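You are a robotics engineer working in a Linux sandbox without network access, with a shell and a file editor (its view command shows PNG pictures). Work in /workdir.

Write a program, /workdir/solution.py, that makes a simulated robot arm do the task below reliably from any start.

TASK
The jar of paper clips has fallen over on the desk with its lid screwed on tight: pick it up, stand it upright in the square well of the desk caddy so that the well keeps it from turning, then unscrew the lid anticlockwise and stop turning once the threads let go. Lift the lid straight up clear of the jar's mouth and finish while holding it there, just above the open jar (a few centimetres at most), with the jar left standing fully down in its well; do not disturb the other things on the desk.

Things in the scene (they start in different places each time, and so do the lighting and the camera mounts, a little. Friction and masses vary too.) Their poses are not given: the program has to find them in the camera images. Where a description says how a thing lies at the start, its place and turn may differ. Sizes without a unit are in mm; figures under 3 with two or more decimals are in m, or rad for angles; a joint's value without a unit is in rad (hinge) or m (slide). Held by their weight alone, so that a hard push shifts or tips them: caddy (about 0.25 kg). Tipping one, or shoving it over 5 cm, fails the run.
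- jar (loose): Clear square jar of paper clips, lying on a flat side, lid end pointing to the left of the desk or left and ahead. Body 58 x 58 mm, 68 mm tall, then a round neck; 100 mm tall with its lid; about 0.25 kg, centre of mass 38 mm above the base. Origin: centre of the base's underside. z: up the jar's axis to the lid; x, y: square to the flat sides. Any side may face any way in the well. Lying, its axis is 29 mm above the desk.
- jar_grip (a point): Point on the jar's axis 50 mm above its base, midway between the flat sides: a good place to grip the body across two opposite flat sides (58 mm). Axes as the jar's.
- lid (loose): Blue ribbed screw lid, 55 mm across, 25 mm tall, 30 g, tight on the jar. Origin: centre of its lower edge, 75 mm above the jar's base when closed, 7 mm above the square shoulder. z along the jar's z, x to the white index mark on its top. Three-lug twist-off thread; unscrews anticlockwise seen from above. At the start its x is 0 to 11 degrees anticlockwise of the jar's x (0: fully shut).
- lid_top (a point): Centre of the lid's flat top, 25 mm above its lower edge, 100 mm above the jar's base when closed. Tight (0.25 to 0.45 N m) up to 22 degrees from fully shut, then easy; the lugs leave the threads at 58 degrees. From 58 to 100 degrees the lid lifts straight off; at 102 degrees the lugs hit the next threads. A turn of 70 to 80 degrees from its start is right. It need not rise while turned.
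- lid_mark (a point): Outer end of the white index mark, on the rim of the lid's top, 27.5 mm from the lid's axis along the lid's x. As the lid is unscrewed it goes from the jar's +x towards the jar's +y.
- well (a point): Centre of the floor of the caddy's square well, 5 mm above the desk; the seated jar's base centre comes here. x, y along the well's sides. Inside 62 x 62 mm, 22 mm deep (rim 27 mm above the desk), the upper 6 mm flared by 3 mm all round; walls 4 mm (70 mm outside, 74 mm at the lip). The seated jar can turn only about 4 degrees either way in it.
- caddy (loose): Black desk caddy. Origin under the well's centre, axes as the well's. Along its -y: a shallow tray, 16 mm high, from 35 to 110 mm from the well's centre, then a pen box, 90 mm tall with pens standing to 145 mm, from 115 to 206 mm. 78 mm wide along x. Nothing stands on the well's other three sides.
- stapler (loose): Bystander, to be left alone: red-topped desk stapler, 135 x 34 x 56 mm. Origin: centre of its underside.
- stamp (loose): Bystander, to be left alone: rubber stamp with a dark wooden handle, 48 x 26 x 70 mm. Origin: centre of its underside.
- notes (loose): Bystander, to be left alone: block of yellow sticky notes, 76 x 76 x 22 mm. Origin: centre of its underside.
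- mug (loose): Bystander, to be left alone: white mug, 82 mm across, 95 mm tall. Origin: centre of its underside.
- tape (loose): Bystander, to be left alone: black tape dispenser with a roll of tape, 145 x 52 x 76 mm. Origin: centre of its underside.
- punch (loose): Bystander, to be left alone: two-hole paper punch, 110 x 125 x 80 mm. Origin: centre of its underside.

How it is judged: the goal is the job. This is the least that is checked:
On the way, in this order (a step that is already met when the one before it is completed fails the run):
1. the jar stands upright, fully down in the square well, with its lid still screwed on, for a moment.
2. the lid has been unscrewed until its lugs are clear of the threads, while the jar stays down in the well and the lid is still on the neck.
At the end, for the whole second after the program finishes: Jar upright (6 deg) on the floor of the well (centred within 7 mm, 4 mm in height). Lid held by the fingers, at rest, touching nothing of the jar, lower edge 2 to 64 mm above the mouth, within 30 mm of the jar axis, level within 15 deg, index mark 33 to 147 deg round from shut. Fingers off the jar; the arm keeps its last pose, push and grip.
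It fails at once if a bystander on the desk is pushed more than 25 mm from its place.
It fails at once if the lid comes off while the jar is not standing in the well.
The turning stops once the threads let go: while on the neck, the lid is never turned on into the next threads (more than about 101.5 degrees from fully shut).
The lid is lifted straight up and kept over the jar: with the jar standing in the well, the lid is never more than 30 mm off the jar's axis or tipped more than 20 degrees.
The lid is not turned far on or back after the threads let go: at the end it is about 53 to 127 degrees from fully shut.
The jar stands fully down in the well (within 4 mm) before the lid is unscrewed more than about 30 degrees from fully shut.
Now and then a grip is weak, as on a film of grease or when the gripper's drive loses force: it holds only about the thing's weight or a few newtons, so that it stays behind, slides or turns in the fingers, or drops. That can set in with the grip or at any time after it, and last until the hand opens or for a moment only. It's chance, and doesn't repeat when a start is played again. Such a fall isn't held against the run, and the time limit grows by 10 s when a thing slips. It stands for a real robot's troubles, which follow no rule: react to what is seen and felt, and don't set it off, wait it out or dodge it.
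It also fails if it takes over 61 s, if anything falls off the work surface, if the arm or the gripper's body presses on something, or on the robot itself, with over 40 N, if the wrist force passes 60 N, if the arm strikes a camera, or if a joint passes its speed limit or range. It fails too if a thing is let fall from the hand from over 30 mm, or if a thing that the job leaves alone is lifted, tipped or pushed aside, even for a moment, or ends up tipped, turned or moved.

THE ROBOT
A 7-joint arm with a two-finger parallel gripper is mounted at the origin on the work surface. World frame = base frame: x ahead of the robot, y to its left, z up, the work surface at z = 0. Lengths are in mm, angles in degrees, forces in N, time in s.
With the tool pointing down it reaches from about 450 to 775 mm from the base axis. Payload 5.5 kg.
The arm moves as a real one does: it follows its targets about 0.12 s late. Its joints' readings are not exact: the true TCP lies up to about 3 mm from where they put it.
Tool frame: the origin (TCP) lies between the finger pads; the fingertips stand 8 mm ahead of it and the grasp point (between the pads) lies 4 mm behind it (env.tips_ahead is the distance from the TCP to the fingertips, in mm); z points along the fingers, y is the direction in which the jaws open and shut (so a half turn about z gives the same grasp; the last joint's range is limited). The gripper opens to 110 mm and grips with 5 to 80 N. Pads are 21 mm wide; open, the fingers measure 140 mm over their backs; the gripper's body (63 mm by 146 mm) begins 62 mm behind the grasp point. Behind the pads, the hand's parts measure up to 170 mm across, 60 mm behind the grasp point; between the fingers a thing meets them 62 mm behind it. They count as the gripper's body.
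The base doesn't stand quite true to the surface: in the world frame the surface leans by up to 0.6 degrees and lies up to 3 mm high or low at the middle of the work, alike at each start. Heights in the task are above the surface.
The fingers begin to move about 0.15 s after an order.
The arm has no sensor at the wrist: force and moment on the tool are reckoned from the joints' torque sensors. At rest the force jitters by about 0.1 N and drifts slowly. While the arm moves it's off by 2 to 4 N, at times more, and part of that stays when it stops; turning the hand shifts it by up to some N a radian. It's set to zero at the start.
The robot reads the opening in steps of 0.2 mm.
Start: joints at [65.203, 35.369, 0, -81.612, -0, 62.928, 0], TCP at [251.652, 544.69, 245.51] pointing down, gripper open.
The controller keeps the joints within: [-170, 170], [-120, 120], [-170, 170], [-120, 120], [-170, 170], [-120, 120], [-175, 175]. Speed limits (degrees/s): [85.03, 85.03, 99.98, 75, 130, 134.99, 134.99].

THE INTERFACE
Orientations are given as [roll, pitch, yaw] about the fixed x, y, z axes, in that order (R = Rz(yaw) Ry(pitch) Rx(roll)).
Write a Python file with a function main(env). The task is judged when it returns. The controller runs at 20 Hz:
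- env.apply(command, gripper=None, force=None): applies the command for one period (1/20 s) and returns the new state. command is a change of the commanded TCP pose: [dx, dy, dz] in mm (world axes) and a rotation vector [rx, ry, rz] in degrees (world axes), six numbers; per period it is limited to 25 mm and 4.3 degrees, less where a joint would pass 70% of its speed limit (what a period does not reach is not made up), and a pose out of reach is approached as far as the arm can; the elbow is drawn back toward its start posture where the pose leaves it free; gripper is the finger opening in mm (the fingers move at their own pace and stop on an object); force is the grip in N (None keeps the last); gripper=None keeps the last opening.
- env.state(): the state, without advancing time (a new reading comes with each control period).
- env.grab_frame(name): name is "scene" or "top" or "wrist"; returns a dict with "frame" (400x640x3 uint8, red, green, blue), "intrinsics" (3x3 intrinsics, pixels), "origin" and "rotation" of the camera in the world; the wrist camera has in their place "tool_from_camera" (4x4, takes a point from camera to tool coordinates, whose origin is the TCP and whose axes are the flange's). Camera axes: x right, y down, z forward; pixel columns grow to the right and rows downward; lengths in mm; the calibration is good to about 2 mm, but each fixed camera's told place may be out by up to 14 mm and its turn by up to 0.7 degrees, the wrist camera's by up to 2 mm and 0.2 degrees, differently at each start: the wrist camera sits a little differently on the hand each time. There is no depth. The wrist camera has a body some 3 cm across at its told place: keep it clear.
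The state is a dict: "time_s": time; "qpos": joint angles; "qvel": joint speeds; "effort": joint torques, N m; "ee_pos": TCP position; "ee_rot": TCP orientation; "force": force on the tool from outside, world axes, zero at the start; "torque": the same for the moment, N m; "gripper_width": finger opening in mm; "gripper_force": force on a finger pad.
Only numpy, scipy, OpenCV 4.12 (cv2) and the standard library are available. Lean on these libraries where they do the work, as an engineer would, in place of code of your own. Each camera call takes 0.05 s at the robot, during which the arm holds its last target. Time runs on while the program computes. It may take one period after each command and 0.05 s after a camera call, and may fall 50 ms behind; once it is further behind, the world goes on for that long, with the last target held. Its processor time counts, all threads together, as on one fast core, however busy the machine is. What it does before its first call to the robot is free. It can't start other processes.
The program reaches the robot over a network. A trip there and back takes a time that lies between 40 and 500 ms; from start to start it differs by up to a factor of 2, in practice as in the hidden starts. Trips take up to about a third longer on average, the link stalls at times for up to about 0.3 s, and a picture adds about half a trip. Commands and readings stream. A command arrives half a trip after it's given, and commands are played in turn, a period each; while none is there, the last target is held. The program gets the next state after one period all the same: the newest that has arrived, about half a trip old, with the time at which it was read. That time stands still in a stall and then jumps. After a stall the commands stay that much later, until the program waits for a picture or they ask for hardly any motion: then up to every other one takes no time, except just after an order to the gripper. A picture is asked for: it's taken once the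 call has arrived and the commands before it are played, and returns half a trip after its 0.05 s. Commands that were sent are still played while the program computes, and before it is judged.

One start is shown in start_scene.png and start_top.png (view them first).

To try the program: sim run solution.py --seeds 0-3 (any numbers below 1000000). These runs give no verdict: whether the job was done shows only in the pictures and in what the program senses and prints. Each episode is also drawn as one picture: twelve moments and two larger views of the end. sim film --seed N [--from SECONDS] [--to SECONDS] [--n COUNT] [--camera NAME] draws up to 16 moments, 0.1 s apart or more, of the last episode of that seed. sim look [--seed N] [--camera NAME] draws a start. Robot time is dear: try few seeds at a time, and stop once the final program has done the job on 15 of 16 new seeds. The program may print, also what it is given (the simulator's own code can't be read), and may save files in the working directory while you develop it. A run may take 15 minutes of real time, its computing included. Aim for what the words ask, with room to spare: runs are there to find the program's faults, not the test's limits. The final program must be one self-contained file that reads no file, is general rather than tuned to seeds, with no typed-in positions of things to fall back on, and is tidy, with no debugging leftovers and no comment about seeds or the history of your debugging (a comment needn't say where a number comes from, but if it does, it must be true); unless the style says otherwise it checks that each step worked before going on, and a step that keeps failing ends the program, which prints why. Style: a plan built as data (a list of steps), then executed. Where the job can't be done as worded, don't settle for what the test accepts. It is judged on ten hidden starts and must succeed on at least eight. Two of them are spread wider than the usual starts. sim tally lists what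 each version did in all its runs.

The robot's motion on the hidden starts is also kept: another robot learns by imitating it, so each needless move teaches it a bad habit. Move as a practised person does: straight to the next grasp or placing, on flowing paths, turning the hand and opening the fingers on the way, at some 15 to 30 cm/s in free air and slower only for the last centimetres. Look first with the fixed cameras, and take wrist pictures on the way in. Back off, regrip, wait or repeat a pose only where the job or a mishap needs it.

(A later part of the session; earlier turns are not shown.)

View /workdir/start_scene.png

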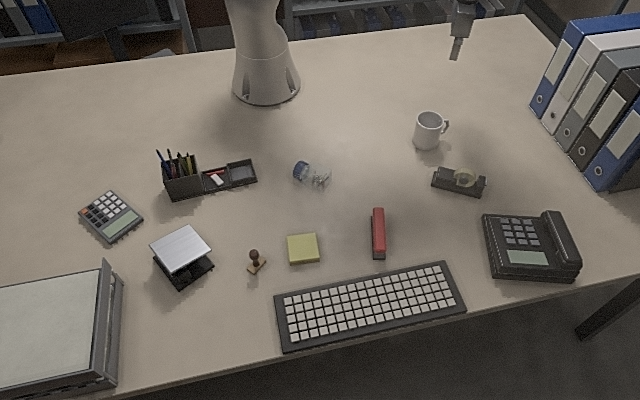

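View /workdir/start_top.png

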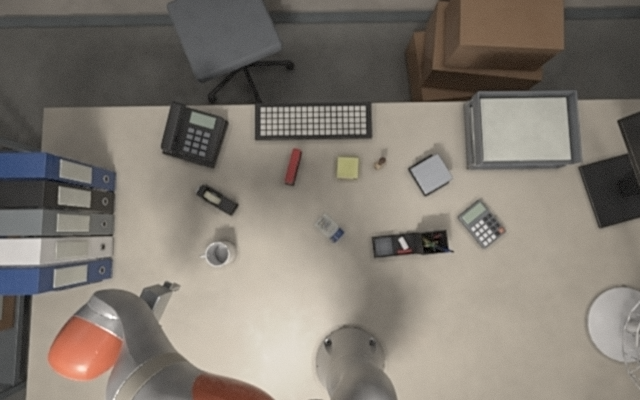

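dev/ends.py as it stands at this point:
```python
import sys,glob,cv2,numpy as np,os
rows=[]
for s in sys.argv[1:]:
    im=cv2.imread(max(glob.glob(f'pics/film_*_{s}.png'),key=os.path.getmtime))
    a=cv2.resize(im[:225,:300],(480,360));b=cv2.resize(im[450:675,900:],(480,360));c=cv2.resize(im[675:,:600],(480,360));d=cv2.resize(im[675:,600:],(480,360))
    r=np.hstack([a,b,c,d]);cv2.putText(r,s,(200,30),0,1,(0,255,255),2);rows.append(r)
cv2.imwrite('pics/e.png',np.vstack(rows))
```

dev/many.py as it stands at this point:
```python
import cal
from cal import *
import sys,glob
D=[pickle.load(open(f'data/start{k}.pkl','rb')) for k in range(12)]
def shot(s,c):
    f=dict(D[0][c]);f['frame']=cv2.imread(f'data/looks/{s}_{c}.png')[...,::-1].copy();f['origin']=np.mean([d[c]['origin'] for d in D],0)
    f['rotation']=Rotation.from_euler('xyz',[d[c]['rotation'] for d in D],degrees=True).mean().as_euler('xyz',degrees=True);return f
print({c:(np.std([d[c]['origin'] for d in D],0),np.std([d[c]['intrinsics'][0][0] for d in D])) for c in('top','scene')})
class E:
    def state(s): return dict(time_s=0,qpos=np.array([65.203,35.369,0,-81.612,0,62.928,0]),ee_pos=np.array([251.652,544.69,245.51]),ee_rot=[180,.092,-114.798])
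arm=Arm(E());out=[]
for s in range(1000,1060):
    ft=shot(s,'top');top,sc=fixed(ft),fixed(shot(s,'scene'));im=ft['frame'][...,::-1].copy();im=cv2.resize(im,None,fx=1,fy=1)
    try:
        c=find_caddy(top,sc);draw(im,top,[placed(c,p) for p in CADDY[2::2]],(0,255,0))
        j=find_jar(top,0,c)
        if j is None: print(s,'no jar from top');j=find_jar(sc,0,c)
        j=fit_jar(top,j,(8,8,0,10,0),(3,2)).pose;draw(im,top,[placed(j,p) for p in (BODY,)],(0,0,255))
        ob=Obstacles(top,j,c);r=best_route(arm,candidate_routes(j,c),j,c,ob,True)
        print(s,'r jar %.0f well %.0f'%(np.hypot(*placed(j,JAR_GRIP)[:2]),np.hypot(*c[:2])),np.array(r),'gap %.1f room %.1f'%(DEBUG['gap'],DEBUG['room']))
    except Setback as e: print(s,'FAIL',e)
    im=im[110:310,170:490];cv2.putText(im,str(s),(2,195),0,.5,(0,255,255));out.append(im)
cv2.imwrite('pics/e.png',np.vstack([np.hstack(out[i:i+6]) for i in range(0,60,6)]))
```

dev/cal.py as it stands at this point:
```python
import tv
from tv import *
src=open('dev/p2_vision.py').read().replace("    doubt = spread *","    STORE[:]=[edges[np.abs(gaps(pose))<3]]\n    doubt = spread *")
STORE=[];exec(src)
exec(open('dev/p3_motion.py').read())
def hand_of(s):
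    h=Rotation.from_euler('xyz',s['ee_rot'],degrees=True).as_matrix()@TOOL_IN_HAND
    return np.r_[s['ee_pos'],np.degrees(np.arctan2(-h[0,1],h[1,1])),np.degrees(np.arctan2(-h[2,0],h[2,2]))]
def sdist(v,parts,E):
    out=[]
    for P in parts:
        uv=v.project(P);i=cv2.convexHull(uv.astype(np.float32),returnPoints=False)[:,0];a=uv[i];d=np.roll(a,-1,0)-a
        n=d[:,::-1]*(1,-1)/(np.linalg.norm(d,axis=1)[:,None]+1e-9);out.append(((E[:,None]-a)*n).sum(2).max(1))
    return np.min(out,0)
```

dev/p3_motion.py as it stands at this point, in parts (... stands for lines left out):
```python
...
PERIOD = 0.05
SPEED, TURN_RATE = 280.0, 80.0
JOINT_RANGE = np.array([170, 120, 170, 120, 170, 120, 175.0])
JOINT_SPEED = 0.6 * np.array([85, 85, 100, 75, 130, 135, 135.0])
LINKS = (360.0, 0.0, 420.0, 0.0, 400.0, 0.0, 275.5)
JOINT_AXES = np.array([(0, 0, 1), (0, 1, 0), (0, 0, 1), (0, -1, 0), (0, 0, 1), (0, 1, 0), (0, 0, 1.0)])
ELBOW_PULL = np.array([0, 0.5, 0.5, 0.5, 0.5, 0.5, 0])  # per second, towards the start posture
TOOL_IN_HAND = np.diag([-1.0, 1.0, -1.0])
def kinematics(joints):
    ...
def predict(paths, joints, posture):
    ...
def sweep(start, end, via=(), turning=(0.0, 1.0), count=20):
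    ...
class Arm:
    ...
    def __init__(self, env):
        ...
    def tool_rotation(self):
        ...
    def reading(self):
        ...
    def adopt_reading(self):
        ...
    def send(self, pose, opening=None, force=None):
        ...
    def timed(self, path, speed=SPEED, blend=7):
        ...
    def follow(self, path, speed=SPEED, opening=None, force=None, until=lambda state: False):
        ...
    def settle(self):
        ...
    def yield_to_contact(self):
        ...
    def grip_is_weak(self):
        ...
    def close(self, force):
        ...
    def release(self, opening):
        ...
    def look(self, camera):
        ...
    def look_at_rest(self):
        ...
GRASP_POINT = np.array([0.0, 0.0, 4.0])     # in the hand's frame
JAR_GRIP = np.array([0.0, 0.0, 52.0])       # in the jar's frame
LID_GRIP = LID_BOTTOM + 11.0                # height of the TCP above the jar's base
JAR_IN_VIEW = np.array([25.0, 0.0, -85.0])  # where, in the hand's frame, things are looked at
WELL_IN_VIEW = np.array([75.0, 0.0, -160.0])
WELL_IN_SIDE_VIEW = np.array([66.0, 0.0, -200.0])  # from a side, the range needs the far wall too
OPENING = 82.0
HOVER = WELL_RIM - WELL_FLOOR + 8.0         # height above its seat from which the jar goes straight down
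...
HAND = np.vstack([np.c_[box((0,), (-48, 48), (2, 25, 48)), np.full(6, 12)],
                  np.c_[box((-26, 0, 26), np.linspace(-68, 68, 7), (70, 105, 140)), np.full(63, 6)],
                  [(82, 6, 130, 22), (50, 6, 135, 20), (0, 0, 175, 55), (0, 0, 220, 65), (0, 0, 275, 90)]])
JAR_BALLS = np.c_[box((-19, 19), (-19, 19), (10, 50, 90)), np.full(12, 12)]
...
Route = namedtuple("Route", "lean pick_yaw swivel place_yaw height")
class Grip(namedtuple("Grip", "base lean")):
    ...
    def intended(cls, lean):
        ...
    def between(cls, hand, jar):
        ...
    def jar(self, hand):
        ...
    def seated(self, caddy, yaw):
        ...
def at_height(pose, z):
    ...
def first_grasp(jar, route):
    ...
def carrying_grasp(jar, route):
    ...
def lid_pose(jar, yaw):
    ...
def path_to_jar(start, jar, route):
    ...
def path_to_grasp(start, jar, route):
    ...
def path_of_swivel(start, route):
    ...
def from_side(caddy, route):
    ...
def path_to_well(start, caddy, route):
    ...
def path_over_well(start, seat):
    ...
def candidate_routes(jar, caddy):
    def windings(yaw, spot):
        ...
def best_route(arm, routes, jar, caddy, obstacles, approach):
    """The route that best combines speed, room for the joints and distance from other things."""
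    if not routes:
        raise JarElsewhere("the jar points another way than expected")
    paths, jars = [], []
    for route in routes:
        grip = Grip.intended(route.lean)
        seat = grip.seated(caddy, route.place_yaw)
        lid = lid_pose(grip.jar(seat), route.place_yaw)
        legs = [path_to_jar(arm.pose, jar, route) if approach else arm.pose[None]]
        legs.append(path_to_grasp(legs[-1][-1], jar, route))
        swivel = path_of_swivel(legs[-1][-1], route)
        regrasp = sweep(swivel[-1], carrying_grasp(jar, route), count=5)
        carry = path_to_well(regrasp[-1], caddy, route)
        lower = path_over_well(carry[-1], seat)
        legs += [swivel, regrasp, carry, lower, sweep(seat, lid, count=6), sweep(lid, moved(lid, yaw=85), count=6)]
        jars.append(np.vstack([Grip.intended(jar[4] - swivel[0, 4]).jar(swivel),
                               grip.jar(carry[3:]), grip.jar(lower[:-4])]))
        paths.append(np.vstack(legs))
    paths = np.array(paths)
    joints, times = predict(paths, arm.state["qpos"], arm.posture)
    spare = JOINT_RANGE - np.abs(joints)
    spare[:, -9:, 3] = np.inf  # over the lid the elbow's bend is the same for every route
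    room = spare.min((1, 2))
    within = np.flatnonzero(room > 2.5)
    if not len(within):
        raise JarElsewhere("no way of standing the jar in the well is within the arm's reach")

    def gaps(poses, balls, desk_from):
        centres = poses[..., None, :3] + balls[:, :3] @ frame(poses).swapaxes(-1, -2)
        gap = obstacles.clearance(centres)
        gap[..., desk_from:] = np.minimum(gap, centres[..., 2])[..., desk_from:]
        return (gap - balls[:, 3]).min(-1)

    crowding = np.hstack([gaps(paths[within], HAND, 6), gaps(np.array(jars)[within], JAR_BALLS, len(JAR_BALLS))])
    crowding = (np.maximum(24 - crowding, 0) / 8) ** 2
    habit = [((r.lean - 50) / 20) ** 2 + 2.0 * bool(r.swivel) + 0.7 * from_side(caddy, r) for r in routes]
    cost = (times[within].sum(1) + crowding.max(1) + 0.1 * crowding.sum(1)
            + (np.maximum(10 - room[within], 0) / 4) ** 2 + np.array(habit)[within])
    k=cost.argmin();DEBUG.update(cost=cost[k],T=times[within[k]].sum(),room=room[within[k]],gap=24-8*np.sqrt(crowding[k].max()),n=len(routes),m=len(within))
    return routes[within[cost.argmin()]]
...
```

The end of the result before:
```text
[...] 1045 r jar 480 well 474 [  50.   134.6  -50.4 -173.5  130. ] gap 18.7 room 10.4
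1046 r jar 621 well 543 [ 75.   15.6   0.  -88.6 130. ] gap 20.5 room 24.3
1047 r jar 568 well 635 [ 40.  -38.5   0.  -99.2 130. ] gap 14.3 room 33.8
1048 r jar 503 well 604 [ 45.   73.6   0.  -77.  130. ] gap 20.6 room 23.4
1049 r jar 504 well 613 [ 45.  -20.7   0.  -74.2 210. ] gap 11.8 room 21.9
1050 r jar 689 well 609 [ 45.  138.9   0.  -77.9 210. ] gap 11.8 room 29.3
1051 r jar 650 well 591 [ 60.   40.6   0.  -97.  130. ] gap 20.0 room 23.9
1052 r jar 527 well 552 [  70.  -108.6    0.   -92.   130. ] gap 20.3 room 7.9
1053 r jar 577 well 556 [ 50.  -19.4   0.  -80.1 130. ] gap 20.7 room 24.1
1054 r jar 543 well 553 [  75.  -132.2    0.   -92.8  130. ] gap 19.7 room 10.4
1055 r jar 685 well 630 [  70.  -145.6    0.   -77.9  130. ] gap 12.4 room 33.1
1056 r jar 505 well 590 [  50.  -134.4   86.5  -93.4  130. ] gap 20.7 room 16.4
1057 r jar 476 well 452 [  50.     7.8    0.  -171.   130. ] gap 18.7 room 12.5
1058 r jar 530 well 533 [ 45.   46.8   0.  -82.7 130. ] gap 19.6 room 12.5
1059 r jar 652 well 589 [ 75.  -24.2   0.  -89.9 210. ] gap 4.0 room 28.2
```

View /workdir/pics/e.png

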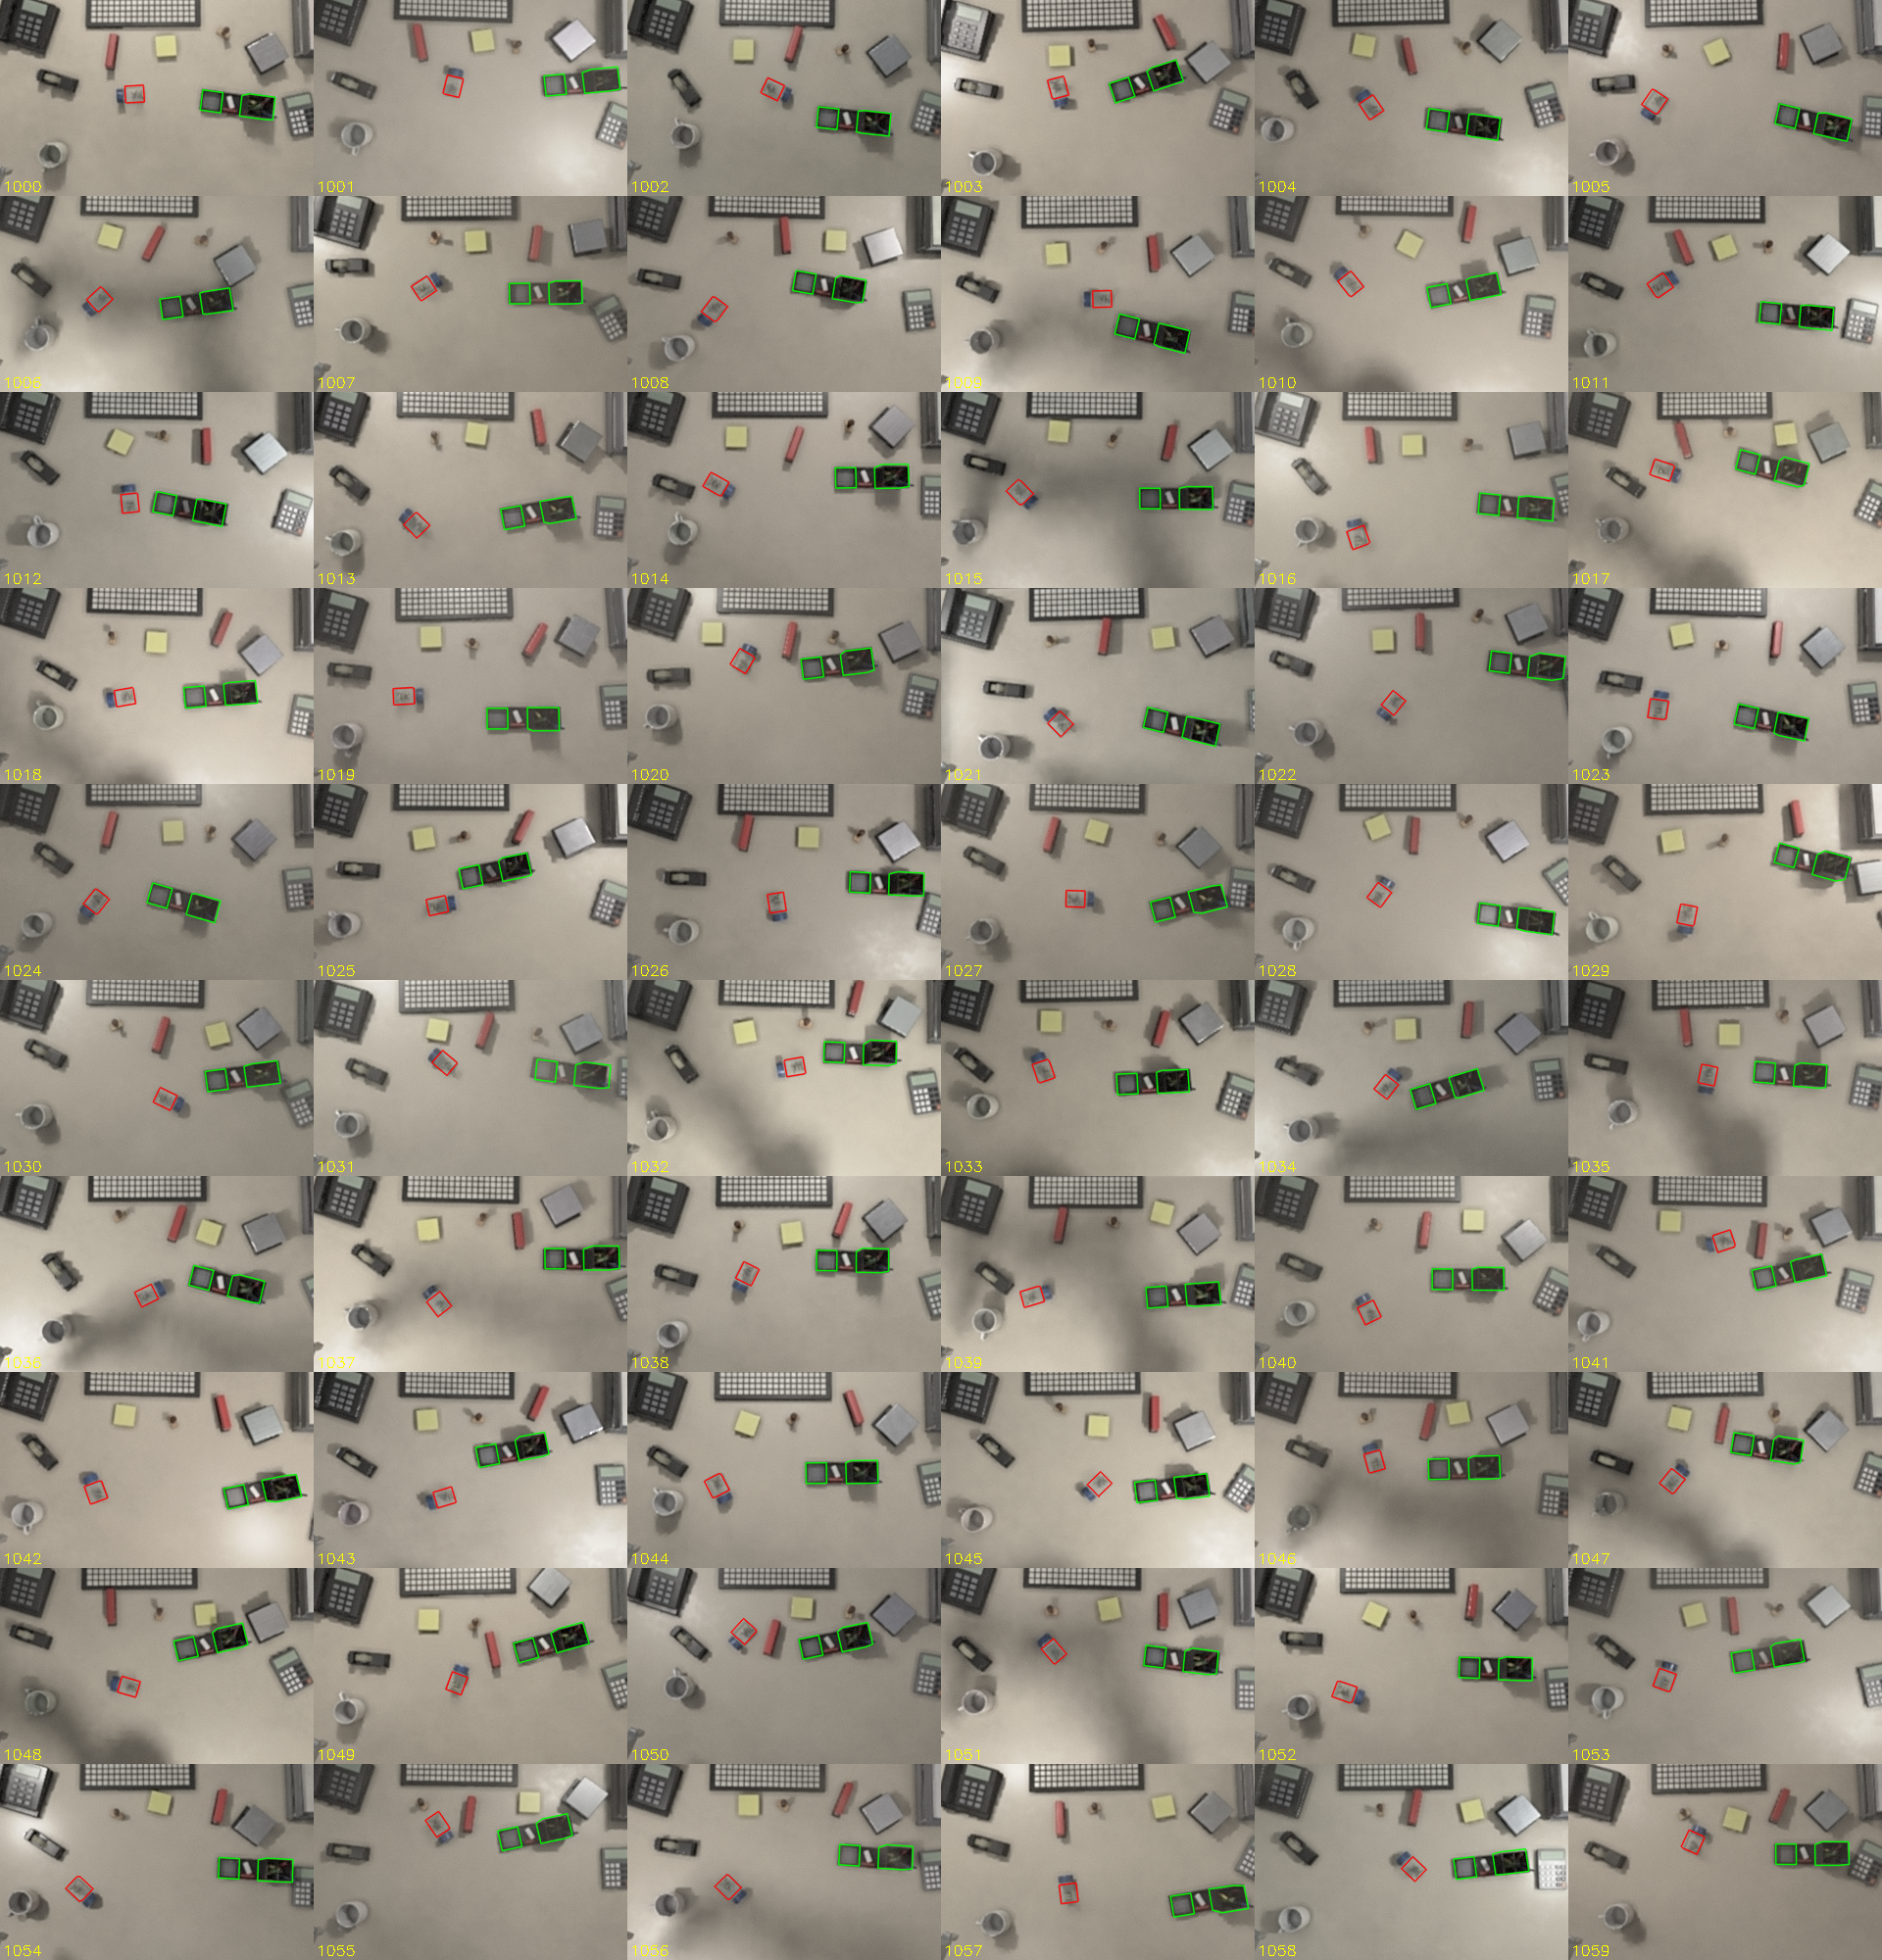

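```bash
cd /workdir; cat > dev/many2.py <<'E'
import cal
s=open('dev/many.py').read().split("arm=Arm(E())")[0];exec(s)
src=open('dev/p3_motion.py').read().replace("    k=cost.argmin();","    k=cost.argmin();DEBUG.update(P=paths[within[k]],J=jars[within[k]]);")
exec(src,cal.__dict__);arm=cal.Arm(E());out=[]
for s in map(int,sys.argv[1:]):
    ft=shot(s,'top');top,sc=fixed(ft),fixed(shot(s,'scene'));c=find_caddy(top,sc);j=fit_jar(top,find_jar(top,0,c),(8,8,0,10,0),(3,2)).pose
    ob=Obstacles(top,j,c);r=cal.best_route(arm,cal.candidate_routes(j,c),j,c,ob,True);D_=cal.DEBUG
    im=np.ascontiguousarray(DESK.warp(top,ft['frame'][...,::-1].copy(),0));K=6;im=cv2.resize(im,None,fx=K,fy=K)
    for Dd,col in zip(ob.distances,[(0,255,0),(0,255,255),(0,128,255),(0,0,255),(255,0,255)]):
        cs=cv2.findContours(cv2.resize((Dd==0).astype(np.uint8),None,fx=K,fy=K),cv2.RETR_LIST,1)[0];cv2.drawContours(im,cs,-1,col,1)
    for P,B,nm in((D_['P'],HAND,'hand'),(D_['J'],JAR_BALLS,'jar')):
        C=P[:,None,:3]+B[:,:3]@frame(P).swapaxes(-1,-2);g=ob.clearance(C)-B[:,3];i,b=np.unravel_index(g.argmin(),g.shape);print(s,np.array(r),nm,'step',i,'ball',B[b],'at',C[i,b],'gap %.1f'%g.min())
        for q,rad in zip(C[g<12],np.broadcast_to(B[:,3],g.shape)[g<12]): cv2.circle(im,tuple((((q[:2]-DESK.corner)/4+.5)*K).astype(int)[::-1].tolist()),int(rad*K/4),(255,0,0),1)
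    out.append(im[::-1,::-1][100:850,300:1250])
cv2.imwrite('pics/e.png',np.vstack([np.hstack(out[i:i+2]) for i in range(0,len(out),2)]))
E
python3 dev/many2.py 1017 1059 1021 1050
```

View /workdir/pics/e.png

```text
{'top': (array([15.1,  9.8, 10.2]), np.float64(5.684341886080802e-14)), 'scene': (array([12. , 11.7, 14.1]), np.float64(0.0))}
1017 [  60.  -108.    56.1 -104.6  210. ] hand step 48 ball [ 82.   6. 130.  22.] at [691.7 179.8  97.1] gap -1.1
1017 [  60.  -108.    56.1 -104.6  210. ] jar step 36 ball [-19. -19.  10.  12.] at [670.  163.   87.2] gap 16.9
1059 [ 75.  -24.2   0.  -89.9 210. ] hand step 33 ball [26. 68. 70.  6.] at [693.  223.4  86. ] gap 4.0
1059 [ 75.  -24.2   0.  -89.9 210. ] jar step 46 ball [ 19. -19.  10.  12.] at [ 549.2 -156.3   63.4] gap 26.4
1021 [  65.    45.7    0.  -193.5  130. ] hand step 33 ball [ 82.   6. 130.  22.] at [498.  310.  108.5] gap 10.0
1021 [  65.    45.7    0.  -193.5  130. ] jar step 46 ball [ 19. -19.  10.  12.] at [ 420.  -124.4   68.4] gap 31.4
1050 [ 45.  138.9   0.  -77.9 210. ] hand step 93 ball [ 0. 48.  2. 12.] at [655.6 -21.9  55.6] gap 20.6
1050 [ 45.  138.9   0.  -77.9 210. ] jar step 36 ball [19. 19. 10. 12.] at [600.2  98.   81.8] gap 11.8
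```

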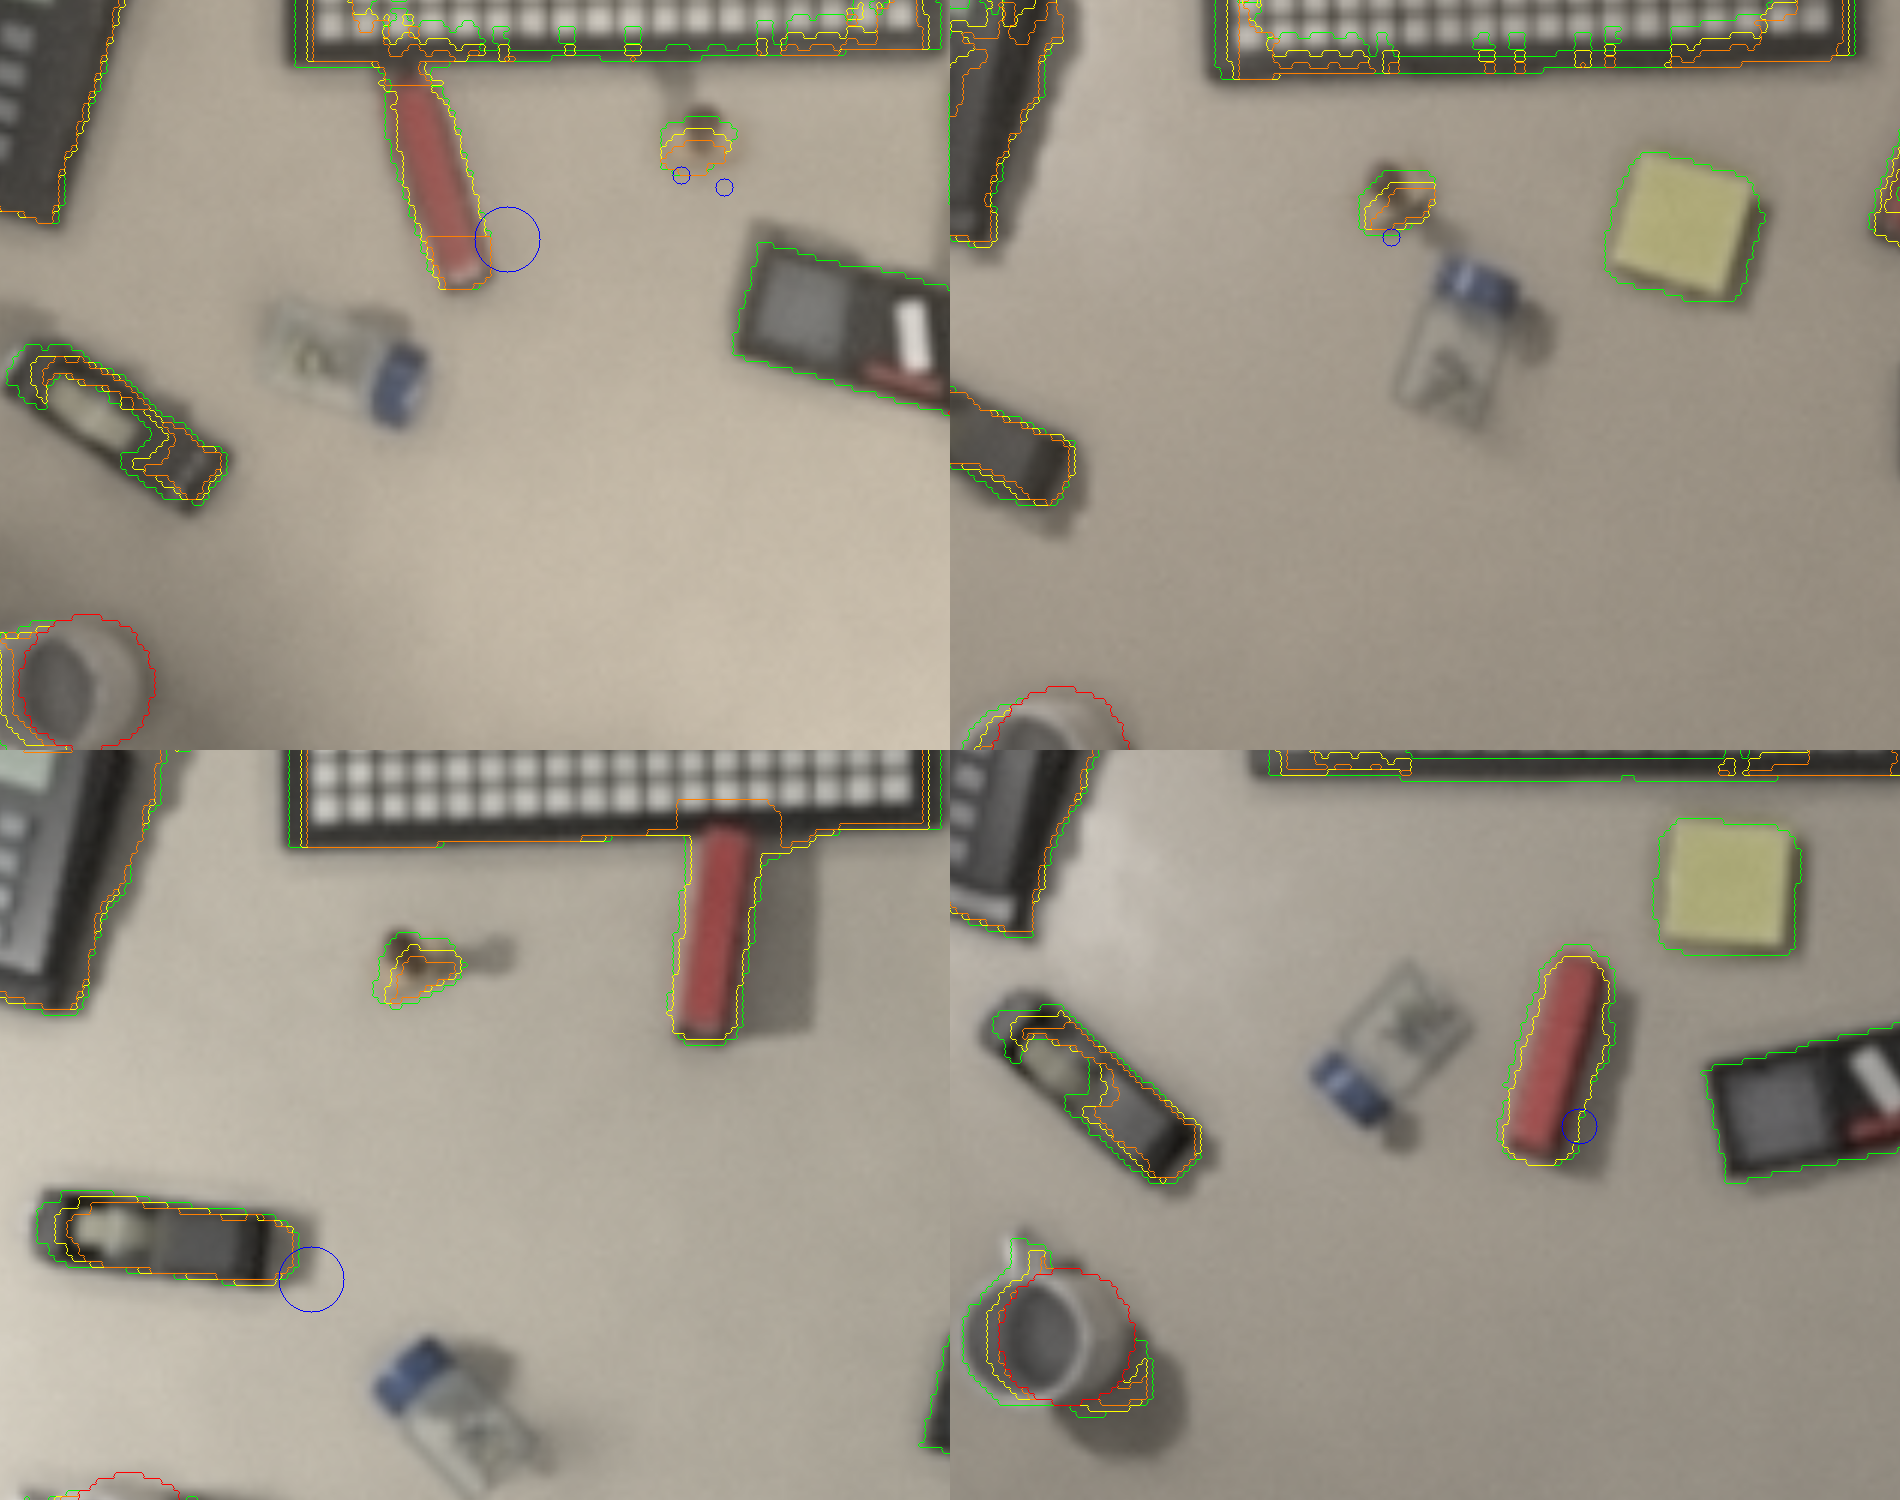

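```bash
cd /workdir; md5sum solution.py; grep -nE "LOG|DEBUG" solution.py; sim run solution.py --seeds 500-503 | grep -vE "drawn|printed"; python3 dev/ends.py 500 501 502 503
```

View /workdir/pics/e.png

```text
68377800453ce36eb6515984845745c2  solution.py
seed 500: ran (16.05 s, 0.68 s of it while the program computed)
  peaks (forces smoothed over 0.04 s; joint_speed as a share of its limit): {'wrist_N': 20.52, 'joint_speed': 0.61}
    Done: the lid is held above the open jar, 80 degrees from shut.
seed 501: ran (2.06 s, 0.52 s of it while the program computed)
  peaks (forces smoothed over 0.04 s; joint_speed as a share of its limit): {'wrist_N': 0.02, 'joint_speed': 0.0}
    Setback in 'approach the jar': no way of standing the jar in the well is within the arm's reach.
    Setback in 'approach the jar': no way of standing the jar in the well is within the arm's reach.
    Setback in 'approach the jar': no way of standing the jar in the well is within the arm's reach.
    Stopped: could not approach the jar: no way of standing the jar in the well is within the arm's reach.
seed 502: ran (2.74 s, 0.46 s of it while the program computed)
  peaks (forces smoothed over 0.04 s; joint_speed as a share of its limit): {'wrist_N': 0.03, 'joint_speed': 0.0}
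    Setback in 'survey the desk': the caddy is not to be seen.
    Setback in 'survey the desk': the caddy is not to be seen.
    Setback in 'survey the desk': the caddy is not to be seen.
    Stopped: could not survey the desk: the caddy is not to be seen.
seed 503: ran (16.44 s, 0.74 s of it while the program computed)
  peaks (forces smoothed over 0.04 s; joint_speed as a share of its limit): {'wrist_N': 10.83, 'joint_speed': 0.61}
    Done: the lid is held above the open jar, 79 degrees from shut.
4 run
Traceback (most recent call last):
  File "/workdir/dev/ends.py", line 4, in <module>
    im=cv2.imread(max(glob.glob(f'pics/film_*_{s}.png'),key=os.path.getmtime))
                  ~~~^^^^^^^^^^^^^^^^^^^^^^^^^^^^^^^^^^^^^^^^^^^^^^^^^^^^^^^^
ValueError: max() iterable argument is empty
```

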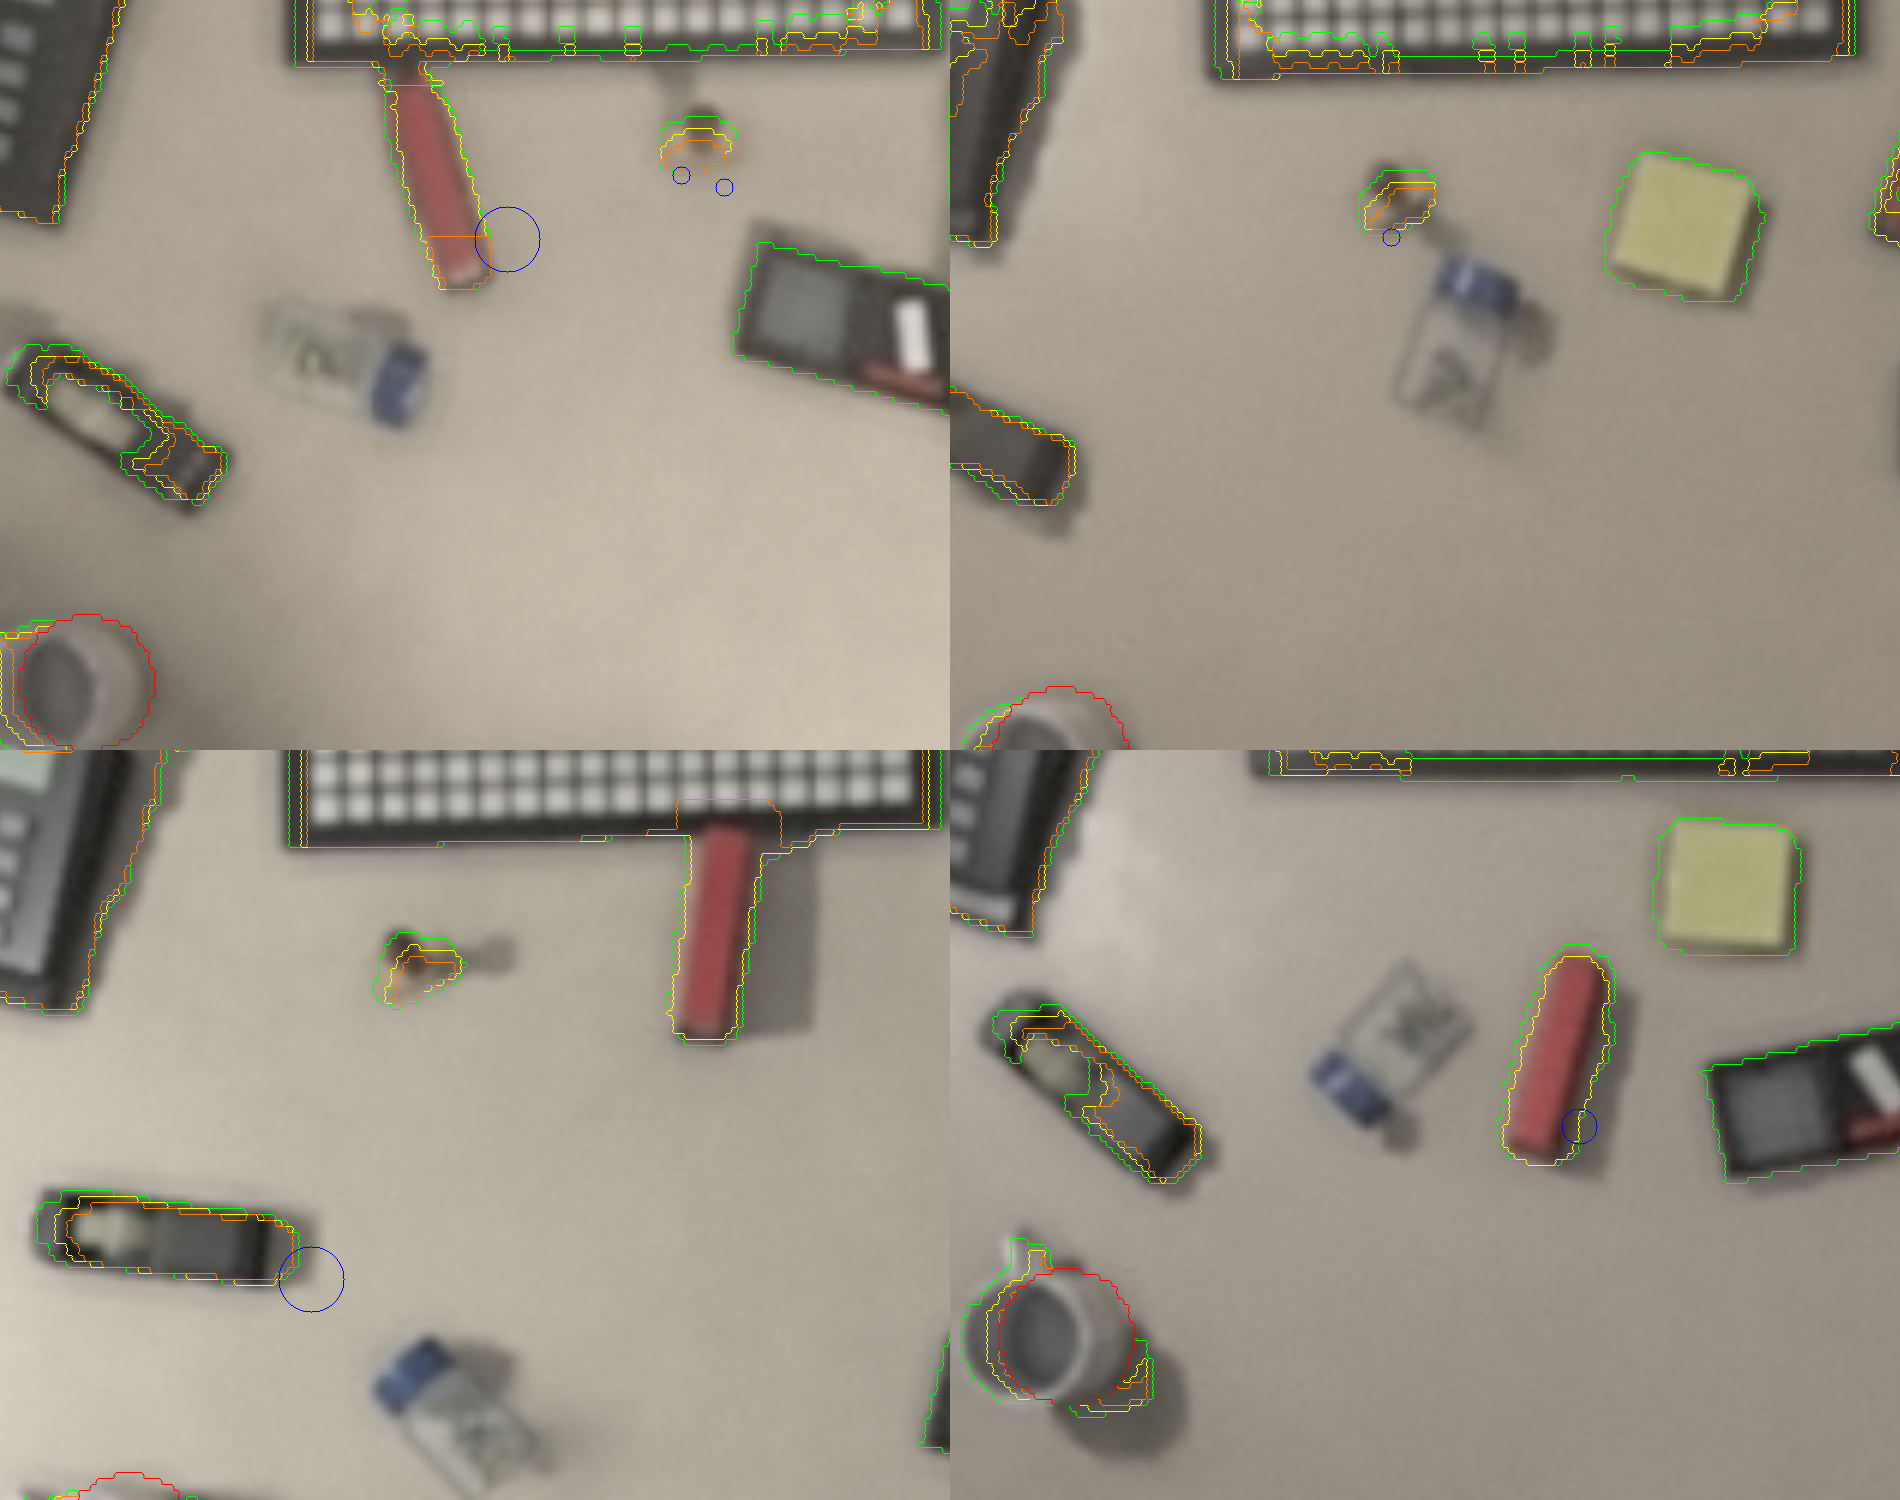

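```bash
cd /workdir; sim run dev/trial.py --seeds 501,502 | grep -E "survey \[|TAG"; cat > dev/v.py <<'E'
from cal import *
import sys,types,glob,os
ims=[]
for fn in sorted(glob.glob('data/run_*.pkl'),key=os.path.getmtime)[-2:]:
    log,pics,notes=pickle.load(open(fn,'rb'));print(fn)
    ims.append(np.hstack([pics[0][1]['frame'][...,::-1],pics[1][1]['frame'][...,::-1],cv2.cvtColor(np.uint8(fixed(pics[0][1]).dark*255),8)]))
cv2.imwrite('pics/e.png',np.vstack(ims))
E
python3 dev/v.py
```

View /workdir/pics/e.png

```text
     0.23 survey [413.  311.9  29.  324.2  90. ] [ 862.9 -478.     0.   -87.5   -0. ]
    TAG e30a
    TAG 7b8c
data/run_e30a.pkl
data/run_7b8c.pkl
```

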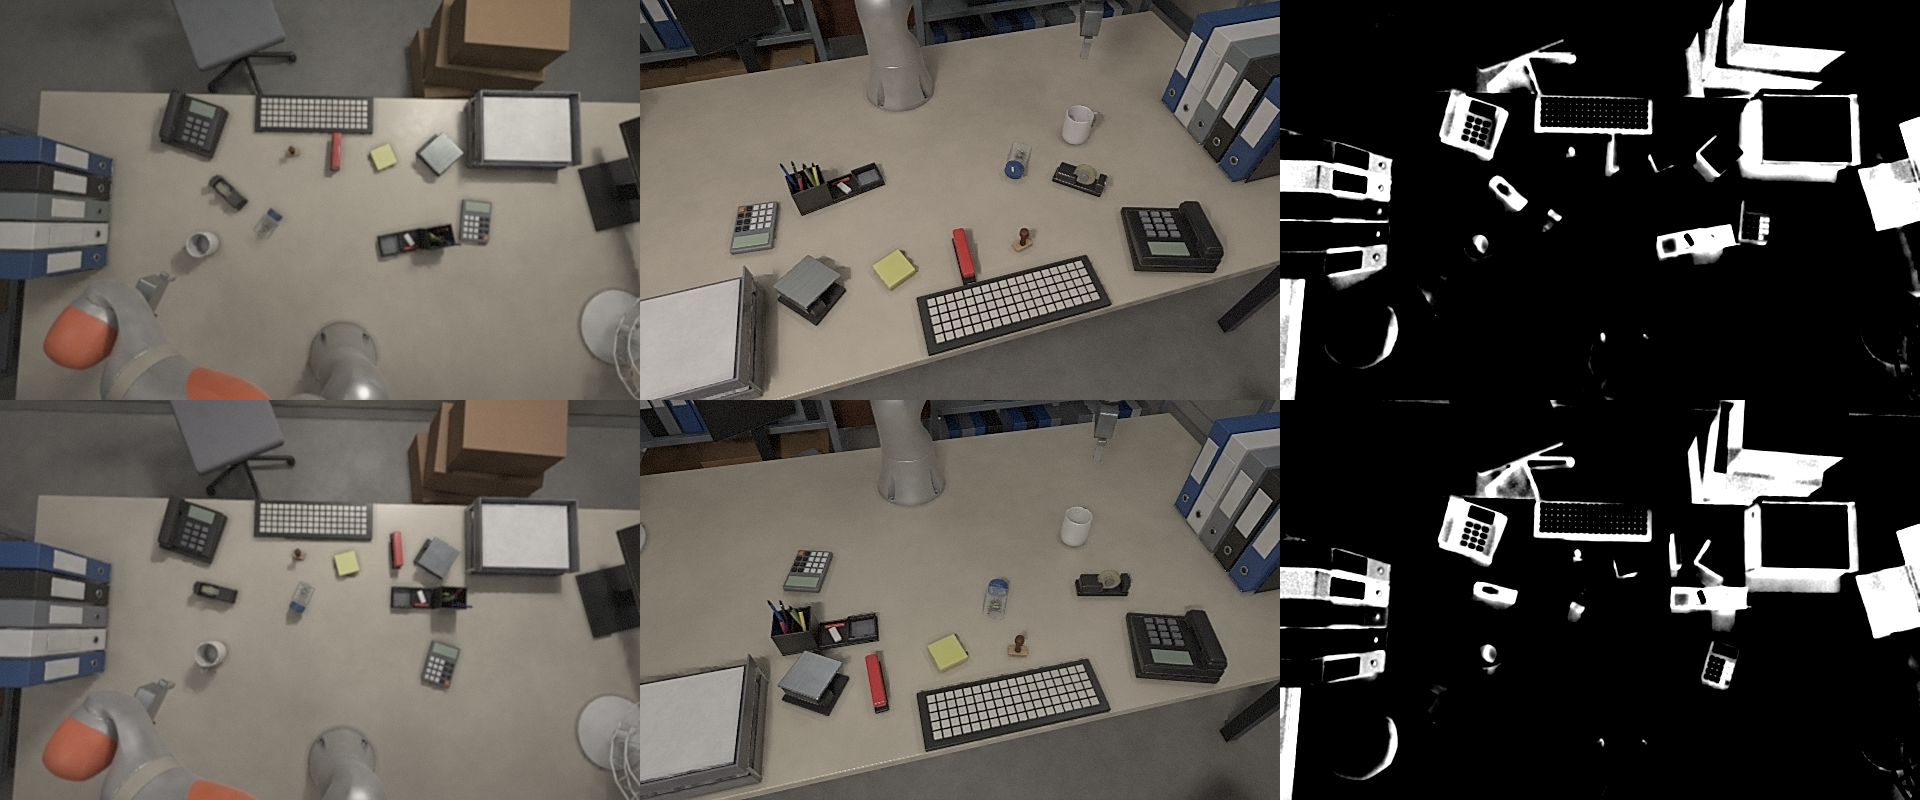

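```bash
cd /workdir; cat > dev/fc.py <<'E'
s=open('dev/many.py').read().split("class E")[0];exec(s)
import types,os
sys.modules['program']=types.ModuleType('program');sys.modules['program'].Grip=namedtuple('Grip','base lean')
S=[]
for s in sorted({int(os.path.basename(f)[:4]) for f in glob.glob('data/looks/*')}): S.append((str(s),shot(s,'top'),shot(s,'scene')))
for fn in sorted(glob.glob('data/run_*.pkl')):
    if '4ed0' in fn: continue
    p=pickle.load(open(fn,'rb'))[1];S.append((fn[9:-4],p[0][1],p[1][1]))
if __name__=='__main__':
  T={}
  for n,a,b in S:
    top,sc=fixed(a),fixed(b)
    T[n]=find_caddy(top,sc) if n not in('e30a','7b8c') else None
    if n=='e30a': T[n]=np.r_[top.ground((390,244),15)[:2],0,10,0]
    if n=='7b8c': T[n]=np.r_[top.ground((403,197),15)[:2],0,0,0]
  pickle.dump(T,open('data/true_caddy.pkl','wb'))
E
python3 dev/fc.py; cat > dev/fc2.py <<'E'
from fc import *
T=pickle.load(open('data/true_caddy.pkl','rb'))
def cands(top,scene,img):
    dark = DESK.warp(top, img(top), 20.0)
    u, v = (np.indices((81, 81)) - 40) * DESK.cell
    yaws, scores = np.arange(0, 180, 6), []
    for c, s in zip(np.cos(np.radians(yaws)), np.sin(np.radians(yaws))):
        margin = np.maximum(np.abs(c * u + s * v) - 39, np.abs(c * v - s * u) - 130)
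        inside, border = margin < 0, (margin > 4) & (margin < 24)
        scores.append(cv2.filter2D(dark, -1, (inside / inside.sum() - border / border.sum()).astype(np.float32)))
    bar, bar_yaw = np.max(scores, axis=0), yaws[np.argmax(scores, axis=0)]
    cells=[c for c in peaks(bar, 0.15*bar.max(), 21) if np.hypot(*DESK.point(c,0)[:2])<860][:4];out=[]
    top.dark,scene.dark=img(top),img(scene)
    for cell, turn in product(cells, (0, 180)):
        guess = pose_with((0, -90, 0), DESK.point(cell, 0.0), wrap(bar_yaw[cell] + turn), 0)
        above, guess = match_caddy(top, guess, 40)
        out.append((bar[cell],above,match_caddy(scene, guess, 48)[0], guess))
    return out
for nm,img in (('dark',lambda v:v.dark),('black',lambda v:v.black)):
    R=[]
    for n,a,b in S:
        top,sc=fixed(a),fixed(b);C=cands(top,sc,img);t=T[n]
        near=[np.hypot(*(placed(c[3],(0,-85,0))-placed(t,(0,-85,0)))[:2])<50 for c in C];ok=[abs(wrap(c[3][3]-t[3]))<15 and m for c,m in zip(C,near)]
        best=lambda L:max((c[:3] for c in L),key=lambda c:c[1]+c[2],default=(0,0,0))
        R.append(np.r_[best([c for c,o in zip(C,ok) if o]),best([c for c,o,m in zip(C,ok,near) if m and not o]),best([c for c,m in zip(C,near) if not m])])
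    R=np.array(R);np.set_printoptions(precision=2)
    tr,fl,fa=R[:,1]+R[:,2],R[:,4]+R[:,5],R[:,7]+R[:,8]
    print(nm,'true min',np.sort(tr)[:5],'margin flip',np.sort(tr-fl)[:5],'margin other',np.sort(tr-fa)[:5],'false max',np.sort(fa)[-3:],'bar true min',np.sort(R[:,0])[:3],[S[i][0] for i in np.argsort(tr-fa)[:3]])
E
python3 dev/fc2.py
```

```text
{'top': (array([15.1,  9.8, 10.2]), np.float64(5.684341886080802e-14)), 'scene': (array([12. , 11.7, 14.1]), np.float64(0.0))}
{'top': (array([15.1,  9.8, 10.2]), np.float64(5.684341886080802e-14)), 'scene': (array([12. , 11.7, 14.1]), np.float64(0.0))}
dark true min [1.29 1.29 1.32 1.32 1.34] margin flip [0.13 0.23 0.24 0.24 0.25] margin other [0.28 0.31 0.31 0.32 0.33] false max [1.27 1.31 1.37] bar true min [0.53 0.54 0.6 ] ['1059', '1001', '1029']
black true min [1.26 1.27 1.32 1.33 1.33] margin flip [0.09 0.09 0.14 0.2  0.21] margin other [0.17 0.19 0.21 0.23 0.29] false max [1.26 1.28 1.32] bar true min [0.08 0.1  0.1 ] ['3ee4', '1029', '1056']
```

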